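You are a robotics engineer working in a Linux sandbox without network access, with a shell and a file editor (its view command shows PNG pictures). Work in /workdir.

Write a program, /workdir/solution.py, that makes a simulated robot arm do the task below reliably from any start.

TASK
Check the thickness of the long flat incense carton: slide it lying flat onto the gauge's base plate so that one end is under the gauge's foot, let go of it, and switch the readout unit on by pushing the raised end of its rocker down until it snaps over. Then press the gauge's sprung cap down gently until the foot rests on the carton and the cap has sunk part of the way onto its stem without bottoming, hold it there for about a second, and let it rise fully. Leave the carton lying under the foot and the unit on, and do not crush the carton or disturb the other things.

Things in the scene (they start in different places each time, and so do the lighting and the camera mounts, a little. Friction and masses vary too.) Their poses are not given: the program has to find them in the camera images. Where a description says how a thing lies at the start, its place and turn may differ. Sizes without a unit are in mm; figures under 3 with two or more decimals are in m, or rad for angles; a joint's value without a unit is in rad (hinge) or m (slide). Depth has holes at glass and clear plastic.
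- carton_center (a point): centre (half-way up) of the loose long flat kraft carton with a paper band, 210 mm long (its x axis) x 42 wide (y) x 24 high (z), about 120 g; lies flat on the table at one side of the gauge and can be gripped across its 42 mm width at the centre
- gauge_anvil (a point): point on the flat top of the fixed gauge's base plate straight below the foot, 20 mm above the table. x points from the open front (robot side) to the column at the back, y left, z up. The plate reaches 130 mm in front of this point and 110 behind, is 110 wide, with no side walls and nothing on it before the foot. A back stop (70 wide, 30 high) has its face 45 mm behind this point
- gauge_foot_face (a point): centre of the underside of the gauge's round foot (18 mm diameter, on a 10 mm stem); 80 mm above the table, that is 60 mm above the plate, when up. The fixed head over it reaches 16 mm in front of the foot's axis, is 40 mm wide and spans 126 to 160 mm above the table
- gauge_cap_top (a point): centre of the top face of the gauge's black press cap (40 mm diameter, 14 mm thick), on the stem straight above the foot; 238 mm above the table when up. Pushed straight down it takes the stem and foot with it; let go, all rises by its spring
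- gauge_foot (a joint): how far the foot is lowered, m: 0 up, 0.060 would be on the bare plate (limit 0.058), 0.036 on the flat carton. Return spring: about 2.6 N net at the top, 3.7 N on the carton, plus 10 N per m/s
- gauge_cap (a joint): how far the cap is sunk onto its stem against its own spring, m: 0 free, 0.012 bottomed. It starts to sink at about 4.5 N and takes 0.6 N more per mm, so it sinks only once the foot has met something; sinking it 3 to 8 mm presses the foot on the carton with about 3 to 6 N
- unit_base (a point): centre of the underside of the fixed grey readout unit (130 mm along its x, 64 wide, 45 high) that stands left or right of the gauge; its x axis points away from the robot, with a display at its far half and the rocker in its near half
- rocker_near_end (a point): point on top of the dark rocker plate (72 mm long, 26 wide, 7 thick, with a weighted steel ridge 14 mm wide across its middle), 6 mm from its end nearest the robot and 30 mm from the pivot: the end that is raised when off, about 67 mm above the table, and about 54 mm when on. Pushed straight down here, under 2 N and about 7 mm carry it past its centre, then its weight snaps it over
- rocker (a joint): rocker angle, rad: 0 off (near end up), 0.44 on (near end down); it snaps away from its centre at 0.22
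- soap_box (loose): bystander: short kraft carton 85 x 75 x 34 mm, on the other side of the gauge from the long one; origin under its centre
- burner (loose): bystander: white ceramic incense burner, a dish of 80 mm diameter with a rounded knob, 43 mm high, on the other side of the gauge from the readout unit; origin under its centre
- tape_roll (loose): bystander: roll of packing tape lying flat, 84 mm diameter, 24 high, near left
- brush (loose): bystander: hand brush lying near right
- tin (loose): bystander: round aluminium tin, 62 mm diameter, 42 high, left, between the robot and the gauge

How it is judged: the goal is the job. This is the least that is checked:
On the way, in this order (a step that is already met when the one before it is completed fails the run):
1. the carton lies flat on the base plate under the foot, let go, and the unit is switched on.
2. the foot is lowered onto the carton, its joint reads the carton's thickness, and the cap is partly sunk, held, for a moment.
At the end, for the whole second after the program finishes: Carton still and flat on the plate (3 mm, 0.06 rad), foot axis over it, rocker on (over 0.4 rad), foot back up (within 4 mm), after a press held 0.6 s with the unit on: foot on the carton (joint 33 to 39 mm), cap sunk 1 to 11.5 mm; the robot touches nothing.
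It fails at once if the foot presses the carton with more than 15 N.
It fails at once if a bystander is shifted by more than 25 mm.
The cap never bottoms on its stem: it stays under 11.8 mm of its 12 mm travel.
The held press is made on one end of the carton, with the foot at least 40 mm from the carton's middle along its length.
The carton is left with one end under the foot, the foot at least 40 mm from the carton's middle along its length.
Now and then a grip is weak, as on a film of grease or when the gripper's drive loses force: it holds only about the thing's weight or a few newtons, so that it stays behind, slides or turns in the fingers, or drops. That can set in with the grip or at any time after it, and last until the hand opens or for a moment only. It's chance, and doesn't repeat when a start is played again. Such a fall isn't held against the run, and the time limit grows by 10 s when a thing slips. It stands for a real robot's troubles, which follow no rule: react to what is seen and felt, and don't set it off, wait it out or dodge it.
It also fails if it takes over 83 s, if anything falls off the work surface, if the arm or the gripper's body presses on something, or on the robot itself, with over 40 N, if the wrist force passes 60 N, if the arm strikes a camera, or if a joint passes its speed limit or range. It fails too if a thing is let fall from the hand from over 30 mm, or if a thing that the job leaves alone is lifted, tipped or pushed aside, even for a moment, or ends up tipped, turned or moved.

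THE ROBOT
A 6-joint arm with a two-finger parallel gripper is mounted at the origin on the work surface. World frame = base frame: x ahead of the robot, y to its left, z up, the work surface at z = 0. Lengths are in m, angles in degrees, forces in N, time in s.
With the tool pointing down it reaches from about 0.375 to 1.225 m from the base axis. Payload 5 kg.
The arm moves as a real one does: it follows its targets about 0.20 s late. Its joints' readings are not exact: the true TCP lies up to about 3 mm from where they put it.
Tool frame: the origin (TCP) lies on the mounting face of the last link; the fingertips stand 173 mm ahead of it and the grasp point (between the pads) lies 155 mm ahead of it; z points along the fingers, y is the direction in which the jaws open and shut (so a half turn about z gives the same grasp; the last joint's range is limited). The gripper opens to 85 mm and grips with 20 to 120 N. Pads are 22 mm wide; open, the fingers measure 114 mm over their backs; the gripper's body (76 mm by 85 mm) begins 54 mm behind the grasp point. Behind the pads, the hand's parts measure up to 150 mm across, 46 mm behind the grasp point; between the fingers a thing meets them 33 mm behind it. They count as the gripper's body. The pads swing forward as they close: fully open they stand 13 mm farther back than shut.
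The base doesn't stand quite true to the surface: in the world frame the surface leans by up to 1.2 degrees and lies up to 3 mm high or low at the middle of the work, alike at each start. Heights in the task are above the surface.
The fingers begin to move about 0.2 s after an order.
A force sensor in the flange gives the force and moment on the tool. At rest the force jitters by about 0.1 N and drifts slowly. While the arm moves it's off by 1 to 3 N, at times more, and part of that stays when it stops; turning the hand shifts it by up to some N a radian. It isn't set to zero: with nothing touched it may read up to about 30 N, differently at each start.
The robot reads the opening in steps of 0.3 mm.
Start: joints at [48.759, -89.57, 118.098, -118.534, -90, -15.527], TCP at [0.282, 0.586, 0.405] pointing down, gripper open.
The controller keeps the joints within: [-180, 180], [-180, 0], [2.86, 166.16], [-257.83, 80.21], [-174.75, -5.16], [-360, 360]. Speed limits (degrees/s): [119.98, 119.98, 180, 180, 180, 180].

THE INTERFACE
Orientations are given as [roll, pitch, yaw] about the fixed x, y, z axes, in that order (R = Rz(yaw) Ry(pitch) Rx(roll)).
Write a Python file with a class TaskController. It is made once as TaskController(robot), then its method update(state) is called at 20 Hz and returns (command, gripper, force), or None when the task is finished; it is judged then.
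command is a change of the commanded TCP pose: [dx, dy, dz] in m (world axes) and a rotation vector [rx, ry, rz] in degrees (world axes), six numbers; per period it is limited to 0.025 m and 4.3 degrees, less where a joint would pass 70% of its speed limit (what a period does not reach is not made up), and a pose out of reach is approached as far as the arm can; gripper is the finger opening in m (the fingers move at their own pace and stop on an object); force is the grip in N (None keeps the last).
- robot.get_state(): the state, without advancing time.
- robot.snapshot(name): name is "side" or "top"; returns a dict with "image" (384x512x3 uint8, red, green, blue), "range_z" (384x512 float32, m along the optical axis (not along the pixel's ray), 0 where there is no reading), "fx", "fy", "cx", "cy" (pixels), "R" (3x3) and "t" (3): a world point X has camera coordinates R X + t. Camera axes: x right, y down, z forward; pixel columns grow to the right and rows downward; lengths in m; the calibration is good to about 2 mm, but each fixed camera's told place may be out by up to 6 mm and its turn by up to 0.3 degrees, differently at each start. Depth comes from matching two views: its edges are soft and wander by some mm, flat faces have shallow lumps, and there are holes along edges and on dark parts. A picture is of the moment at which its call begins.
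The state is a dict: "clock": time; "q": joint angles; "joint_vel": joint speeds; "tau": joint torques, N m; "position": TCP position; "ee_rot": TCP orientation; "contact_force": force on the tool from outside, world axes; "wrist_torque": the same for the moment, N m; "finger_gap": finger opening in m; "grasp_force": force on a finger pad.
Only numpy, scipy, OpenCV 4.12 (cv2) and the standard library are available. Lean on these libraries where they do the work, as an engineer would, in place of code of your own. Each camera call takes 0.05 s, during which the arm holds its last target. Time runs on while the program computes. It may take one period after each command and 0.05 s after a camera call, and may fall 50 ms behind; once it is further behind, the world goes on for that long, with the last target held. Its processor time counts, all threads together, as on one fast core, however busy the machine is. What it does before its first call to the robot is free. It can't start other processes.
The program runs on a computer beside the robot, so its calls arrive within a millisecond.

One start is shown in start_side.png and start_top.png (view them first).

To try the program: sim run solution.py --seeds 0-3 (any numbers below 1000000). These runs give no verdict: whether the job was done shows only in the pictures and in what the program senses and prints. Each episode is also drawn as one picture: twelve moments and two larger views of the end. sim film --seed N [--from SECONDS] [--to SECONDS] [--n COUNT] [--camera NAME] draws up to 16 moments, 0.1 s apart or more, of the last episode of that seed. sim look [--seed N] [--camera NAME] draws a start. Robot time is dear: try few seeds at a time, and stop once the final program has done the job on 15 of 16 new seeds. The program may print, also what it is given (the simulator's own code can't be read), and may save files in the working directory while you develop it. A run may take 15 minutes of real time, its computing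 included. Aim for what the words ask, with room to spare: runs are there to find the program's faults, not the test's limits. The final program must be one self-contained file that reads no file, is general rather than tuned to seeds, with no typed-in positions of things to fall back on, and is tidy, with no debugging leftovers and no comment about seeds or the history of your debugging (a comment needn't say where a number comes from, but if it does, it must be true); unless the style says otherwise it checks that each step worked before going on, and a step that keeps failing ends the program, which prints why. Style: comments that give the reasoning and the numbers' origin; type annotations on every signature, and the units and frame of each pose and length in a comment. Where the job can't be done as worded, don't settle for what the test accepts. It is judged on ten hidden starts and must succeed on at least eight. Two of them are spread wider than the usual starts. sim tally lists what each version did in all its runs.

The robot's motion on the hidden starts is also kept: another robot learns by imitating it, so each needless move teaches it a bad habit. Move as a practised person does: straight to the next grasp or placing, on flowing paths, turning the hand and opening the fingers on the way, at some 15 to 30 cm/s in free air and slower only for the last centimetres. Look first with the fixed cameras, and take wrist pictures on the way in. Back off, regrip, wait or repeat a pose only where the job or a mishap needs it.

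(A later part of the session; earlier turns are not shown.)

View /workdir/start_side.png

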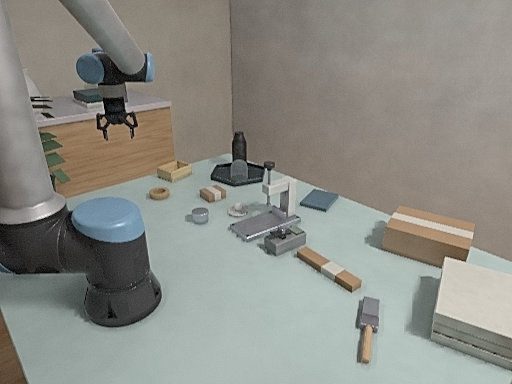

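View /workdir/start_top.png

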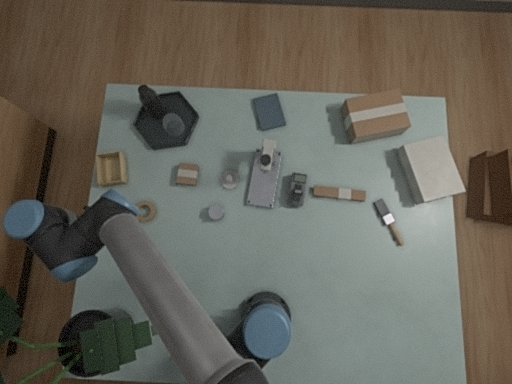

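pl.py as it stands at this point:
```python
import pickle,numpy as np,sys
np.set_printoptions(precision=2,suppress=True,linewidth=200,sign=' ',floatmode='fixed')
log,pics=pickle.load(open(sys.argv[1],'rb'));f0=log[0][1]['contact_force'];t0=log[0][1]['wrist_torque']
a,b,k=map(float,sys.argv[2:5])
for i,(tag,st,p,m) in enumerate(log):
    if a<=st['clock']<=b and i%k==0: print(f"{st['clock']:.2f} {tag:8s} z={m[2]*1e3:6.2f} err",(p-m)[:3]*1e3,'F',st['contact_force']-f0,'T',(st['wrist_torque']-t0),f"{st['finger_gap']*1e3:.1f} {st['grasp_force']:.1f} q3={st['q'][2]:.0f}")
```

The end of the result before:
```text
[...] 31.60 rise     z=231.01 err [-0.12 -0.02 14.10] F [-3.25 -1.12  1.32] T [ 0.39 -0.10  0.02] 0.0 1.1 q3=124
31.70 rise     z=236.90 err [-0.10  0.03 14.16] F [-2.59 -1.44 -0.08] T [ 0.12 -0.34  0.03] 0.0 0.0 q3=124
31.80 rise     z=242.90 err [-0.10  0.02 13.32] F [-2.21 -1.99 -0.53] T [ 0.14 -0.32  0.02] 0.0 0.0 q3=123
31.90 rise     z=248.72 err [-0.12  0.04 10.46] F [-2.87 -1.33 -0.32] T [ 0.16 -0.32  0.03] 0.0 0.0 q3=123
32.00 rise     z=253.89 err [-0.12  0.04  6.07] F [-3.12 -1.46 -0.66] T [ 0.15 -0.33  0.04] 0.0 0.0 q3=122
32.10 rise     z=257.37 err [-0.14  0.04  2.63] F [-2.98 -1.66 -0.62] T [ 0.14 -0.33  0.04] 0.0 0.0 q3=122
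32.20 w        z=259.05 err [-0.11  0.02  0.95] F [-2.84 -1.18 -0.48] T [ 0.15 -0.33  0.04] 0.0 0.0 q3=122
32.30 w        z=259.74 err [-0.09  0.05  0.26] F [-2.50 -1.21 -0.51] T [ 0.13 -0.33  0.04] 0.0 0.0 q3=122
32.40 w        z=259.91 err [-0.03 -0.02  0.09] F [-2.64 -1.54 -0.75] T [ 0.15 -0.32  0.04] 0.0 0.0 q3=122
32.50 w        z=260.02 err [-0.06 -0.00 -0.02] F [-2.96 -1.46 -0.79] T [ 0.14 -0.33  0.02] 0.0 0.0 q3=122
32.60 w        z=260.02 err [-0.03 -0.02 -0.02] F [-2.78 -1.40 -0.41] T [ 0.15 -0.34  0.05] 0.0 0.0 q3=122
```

View /workdir/pics/film_13_2.png

```bash
cd /workdir; python3 pl.py logs/exp1.pkl 13.6 17 3; python3 pl.py logs/exp1.pkl 20.6 22.5 1;  python3 pl.py logs/exp1.pkl 8.2 8.45 1; cat > pp.py <<'E'
import pickle,numpy as np,cv2,sys
log,pics=pickle.load(open(sys.argv[1],'rb'));rows=[]
for n,(d,st) in pics.items():
    r=[]
    for c,sl in(('side',np.s_[100:270,180:350]),('top',np.s_[100:270,160:330])):
        im=cv2.resize(d[c]['image'][sl][...,::-1],None,fx=2.8,fy=2.8,interpolation=cv2.INTER_CUBIC);cv2.putText(im,n,(5,20),0,.7,(0,255,255),2);r.append(im)
    rows.append(np.hstack(r))
if len(rows)%2: rows.append(rows[0]*0)
cv2.imwrite('a.png',np.vstack([np.hstack(rows[i:i+2]) for i in range(0,len(rows),2)]))
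E
python3 pp.py logs/exp1.pkl
```

View /workdir/a.png

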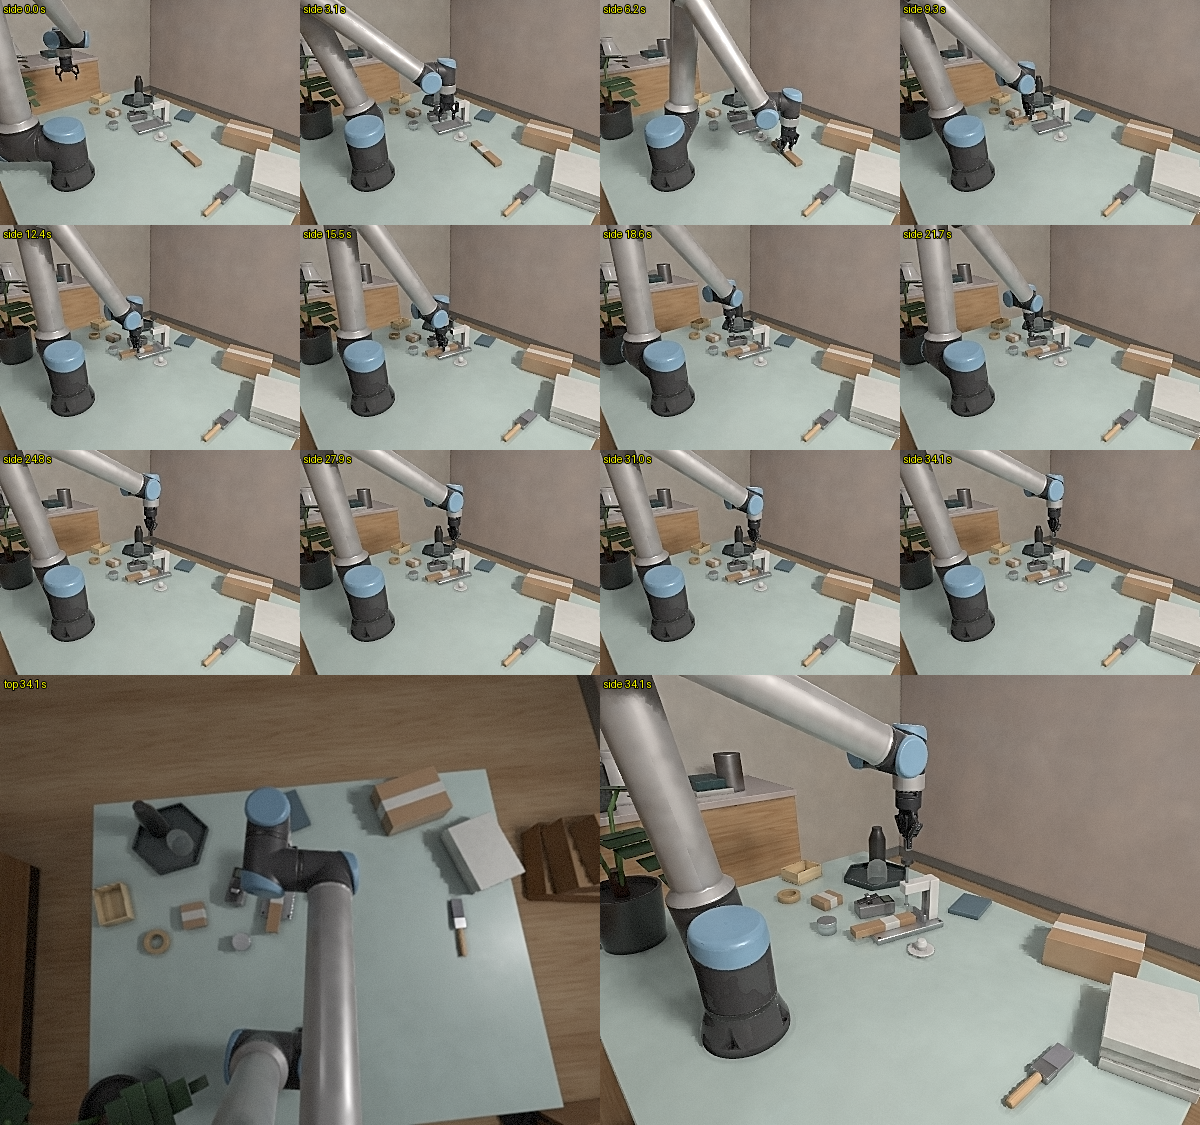

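```text
13.60 slide    z= 25.25 err [-0.18  0.04 -0.12] F [-2.05 -1.99  1.13] T [ 0.07 -0.51  0.04] 41.1 30.9 q3=146
13.75 slide    z= 25.24 err [ 0.63 -0.15 -0.11] F [-2.01 -1.62  1.29] T [ 0.06 -0.50  0.06] 41.1 30.9 q3=146
13.90 slide    z= 25.23 err [ 4.39 -1.10 -0.11] F [-3.97 -1.10  4.21] T [ 0.15  0.18  0.02] 41.1 31.2 q3=146
14.05 slide    z= 25.19 err [ 7.80 -1.94 -0.06] F [-4.10 -0.79  3.35] T [ 0.17  0.12  0.00] 41.1 31.2 q3=146
14.20 slide    z= 25.20 err [ 8.86 -2.19 -0.08] F [-4.00 -1.29  2.19] T [ 0.14  0.01  0.02] 41.1 31.0 q3=145
14.35 slide    z= 25.15 err [ 9.16 -2.27 -0.03] F [-3.94 -1.28  0.99] T [ 0.14 -0.10  0.02] 41.1 30.9 q3=145
14.50 slide    z= 25.16 err [ 9.21 -2.27 -0.04] F [-3.48 -1.66  0.24] T [ 0.15 -0.17  0.03] 41.1 30.8 q3=144
14.65 slide    z= 25.14 err [ 9.17 -2.27 -0.01] F [-3.05 -0.94  0.08] T [ 0.14 -0.23  0.03] 41.1 30.8 q3=144
14.80 slide    z= 25.14 err [ 7.47 -1.84 -0.02] F [-3.75 -1.37 -1.45] T [ 0.15 -0.32  0.01] 41.1 30.7 q3=143
14.95 slide    z= 25.10 err [ 3.40 -0.83  0.03] F [-3.07 -1.51 -1.40] T [ 0.12 -0.37  0.05] 41.1 30.7 q3=143
15.10 w        z= 25.11 err [ 0.85 -0.20  0.02] F [-3.78 -0.47 -1.21] T [ 0.13 -0.35  0.01] 41.1 30.7 q3=143
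15.25 w        z= 25.12 err [ 0.18 -0.05  0.01] F [-3.43 -1.03 -1.52] T [ 0.13 -0.31  0.02] 41.1 30.7 q3=143
15.50 open     z= 25.09 err [ 0.07  0.00  0.04] F [-3.39 -0.77 -1.09] T [ 0.15 -0.34  0.03] 41.1 30.7 q3=143
15.65 open     z= 25.09 err [ 0.06 -0.00  0.04] F [-3.31 -0.83 -1.31] T [ 0.11 -0.33  0.02] 41.1 30.7 q3=143
15.80 open     z= 25.15 err [-0.04 -0.00 -0.03] F [-3.22 -0.96  0.34] T [ 0.13 -0.32  0.04] 61.0 0.0 q3=143
15.95 open     z= 25.18 err [-0.07  0.00 -0.05] F [-3.42 -1.12  0.01] T [ 0.12 -0.33  0.03] 62.0 0.0 q3=143
16.10 open     z= 25.18 err [-0.06 -0.02 -0.05] F [-3.38 -0.99  0.12] T [ 0.11 -0.32  0.04] 62.0 0.0 q3=143
16.35 up       z= 25.19 err [-0.09 -0.00 -0.06] F [-3.12 -0.90  0.18] T [ 0.13 -0.34  0.04] 62.0 0.0 q3=143
16.50 up       z= 25.19 err [-0.31  0.06  3.14] F [-3.07 -1.14 -0.01] T [ 0.12 -0.33  0.03] 62.0 0.0 q3=143
16.65 up       z= 26.64 err [-1.25  0.30 17.38] F [-2.91 -1.37 -0.61] T [ 0.13 -0.34  0.03] 62.0 0.0 q3=142
16.80 up       z= 35.94 err [-2.19  0.57 30.25] F [-3.34 -1.73 -1.48] T [ 0.14 -0.34  0.06] 62.0 0.0 q3=142
16.95 up       z= 54.11 err [-2.41  0.61 30.17] F [-1.92 -1.92 -0.33] T [ 0.14 -0.32  0.05] 62.0 0.0 q3=142
20.60 rocker   z= 70.66 err [-0.07  0.00 -2.41] F [-2.72 -1.18 -0.01] T [ 0.15 -0.36  0.05] 0.0 0.0 q3=133
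20.65 rocker   z= 70.14 err [-0.05  0.03 -2.39] F [-2.89 -1.08  0.04] T [ 0.14 -0.34  0.03] 0.0 0.0 q3=133
20.70 rocker   z= 69.70 err [-0.08  0.02 -2.45] F [-2.54 -0.96 -0.05] T [ 0.13 -0.32  0.04] 0.0 0.0 q3=133
20.75 rocker   z= 69.18 err [-0.09 -0.02 -2.43] F [-2.98 -1.08  0.12] T [ 0.11 -0.36  0.06] 0.0 0.0 q3=133
20.80 rocker   z= 68.65 err [-0.05  0.02 -2.40] F [-2.89 -1.46  0.29] T [ 0.13 -0.35  0.03] 0.0 0.0 q3=133
20.85 rocker   z= 68.14 err [-0.04 -0.00 -2.39] F [-2.95 -1.58  0.13] T [ 0.12 -0.34  0.05] 0.0 0.0 q3=133
20.90 rocker   z= 67.65 err [-0.05  0.03 -2.40] F [-3.28 -1.99  0.49] T [ 0.12 -0.35  0.05] 0.0 0.0 q3=133
20.95 rocker   z= 67.15 err [-0.04  0.00 -2.40] F [-2.80 -1.47  0.25] T [ 0.12 -0.34  0.05] 0.0 0.0 q3=133
21.00 rocker   z= 66.68 err [-0.05 -0.03 -2.43] F [-2.77 -1.05  0.42] T [ 0.13 -0.34  0.06] 0.0 0.0 q3=134
21.05 rocker   z= 66.14 err [-0.03  0.00 -2.39] F [-2.83 -0.48  0.46] T [ 0.13 -0.35  0.06] 0.0 0.0 q3=134
21.10 rocker   z= 65.69 err [-0.07 -0.02 -2.44] F [-2.45 -0.50  0.11] T [ 0.11 -0.37  0.05] 0.0 0.0 q3=134
21.15 rocker   z= 65.15 err [-0.02 -0.00 -2.40] F [-3.12 -1.26  0.10] T [ 0.13 -0.34  0.04] 0.0 0.0 q3=134
21.20 rocker   z= 64.68 err [-0.04 -0.00 -2.43] F [-3.70 -1.07  0.50] T [ 0.14 -0.27  0.03] 0.0 0.1 q3=134
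21.25 rocker   z= 64.14 err [ 0.01 -0.03 -2.39] F [-3.48 -0.87  0.36] T [ 0.13 -0.29  0.03] 0.0 0.1 q3=134
21.30 rocker   z= 63.61 err [ 0.04 -0.01 -2.36] F [-3.43 -0.53  0.23] T [ 0.15 -0.29  0.04] 0.0 0.1 q3=134
21.35 rocker   z= 63.16 err [-0.08  0.02 -2.41] F [-3.12 -0.94  0.49] T [ 0.13 -0.28  0.04] 0.0 0.1 q3=134
21.40 rocker   z= 62.66 err [-0.06 -0.01 -2.41] F [-3.03 -1.23  0.08] T [ 0.13 -0.29  0.04] 0.0 0.1 q3=134
21.45 rocker   z= 62.14 err [-0.04 -0.00 -2.39] F [-3.25 -1.35  0.35] T [ 0.13 -0.30  0.04] 0.0 0.1 q3=134
21.50 rocker   z= 61.67 err [-0.06 -0.00 -2.42] F [-2.60 -1.05  0.37] T [ 0.13 -0.29  0.06] 0.0 0.1 q3=134
21.55 rocker   z= 61.13 err [-0.02 -0.00 -2.38] F [-2.77 -1.19  0.31] T [ 0.13 -0.29  0.03] 0.0 0.1 q3=134
21.60 rocker   z= 60.65 err [-0.04  0.03 -2.40] F [-3.32 -1.38  0.64] T [ 0.12 -0.31  0.04] 0.0 0.1 q3=134
21.65 rocker   z= 60.16 err [ 0.01  0.00 -2.41] F [-3.25 -1.56  0.62] T [ 0.13 -0.33  0.05] 0.0 0.0 q3=134
21.70 rocker   z= 59.60 err [ 0.01 -0.01 -2.35] F [-2.92 -1.59  1.02] T [ 0.15 -0.33  0.06] 0.0 0.0 q3=134
21.75 rocker   z= 59.16 err [-0.06  0.02 -2.41] F [-3.21 -1.44  0.57] T [ 0.12 -0.33  0.04] 0.0 0.0 q3=134
21.80 rocker   z= 58.66 err [-0.04 -0.01 -2.41] F [-2.83 -1.61  0.23] T [ 0.13 -0.34  0.04] 0.0 0.0 q3=134
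21.85 rocker   z= 58.17 err [-0.07  0.01 -2.42] F [-2.73 -2.04  0.35] T [ 0.12 -0.32  0.05] 0.0 0.0 q3=134
21.90 rocker   z= 57.66 err [-0.06  0.03 -2.41] F [-2.62 -2.11  0.43] T [ 0.14 -0.34  0.05] 0.0 0.0 q3=134
21.95 rocker   z= 57.14 err [-0.04 -0.00 -2.39] F [-2.40 -2.05  0.19] T [ 0.12 -0.34  0.05] 0.0 0.0 q3=134
22.00 rocker   z= 56.65 err [-0.06  0.03 -2.40] F [-2.42 -2.09  0.36] T [ 0.13 -0.33  0.06] 0.0 0.0 q3=134
22.05 rocker   z= 56.16 err [-0.02 -0.00 -2.41] F [-2.29 -2.26  0.21] T [ 0.13 -0.35  0.04] 0.0 0.0 q3=134
22.10 rocker   z= 55.63 err [-0.01  0.00 -2.38] F [-2.50 -1.88  0.34] T [ 0.14 -0.37  0.07] 0.0 0.0 q3=134
22.15 rocker   z= 55.15 err [-0.06  0.01 -2.40] F [-2.77 -1.48  0.85] T [ 0.12 -0.34  0.04] 0.0 0.0 q3=134
22.20 rocker   z= 54.68 err [-0.08  0.03 -2.43] F [-2.97 -1.17  0.61] T [ 0.14 -0.33  0.04] 0.0 0.0 q3=134
22.25 rocker   z= 54.19 err [-0.07  0.02 -2.44] F [-2.82 -1.60  0.50] T [ 0.12 -0.34  0.06] 0.0 0.0 q3=134
22.30 rocker   z= 53.71 err [-0.10  0.01 -2.46] F [-2.53 -1.18  0.61] T [ 0.12 -0.33  0.05] 0.0 0.0 q3=134
22.35 rocker   z= 53.16 err [-0.04 -0.03 -2.41] F [-2.75 -1.32  0.49] T [ 0.11 -0.35  0.04] 0.0 0.1 q3=134
22.40 w        z= 52.80 err [-0.15 -0.02 -2.05] F [-7.92 -2.26 12.11] T [-0.07  1.07  0.01] 0.0 6.2 q3=134
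22.45 w        z= 52.48 err [-0.26 -0.06 -1.73] F [-14.53  -2.97  23.75] T [-0.40  2.84 -0.03] 0.0 12.5 q3=134
22.50 w        z= 52.28 err [-0.36 -0.08 -1.53] F [-20.71  -4.27  34.00] T [-0.74  4.46 -0.08] 0.0 18.2 q3=134
8.20 carry    z= 99.94 err [-6.65 58.98  0.06] F [-0.94 -2.34 -0.88] T [ 0.15 -0.17  0.01] 41.1 30.5 q3=143
8.25 carry    z= 99.94 err [-6.66 58.99  0.06] F [-1.05 -1.10 -1.37] T [ 0.17 -0.19  0.01] 41.1 30.5 q3=143
8.30 carry    z= 99.97 err [-6.68 59.03  0.03] F [-7.23 -4.56 -0.27] T [-1.00  1.41 -0.38] 41.1 30.4 q3=143
8.35 carry    z= 99.71 err [-6.26 59.17  0.29] F [-0.72 -0.02 -1.04] T [ 0.37 -0.39  0.09] 41.1 30.7 q3=143
8.40 carry    z= 99.82 err [-6.48 59.03  0.18] F [-0.49 -1.61 -1.51] T [ 0.15 -0.24  0.02] 41.1 30.7 q3=143
8.45 carry    z= 99.93 err [-6.65 59.07  0.07] F [-0.07 -3.63 -2.06] T [ 0.16 -0.22  0.02] 41.1 30.7 q3=143
```

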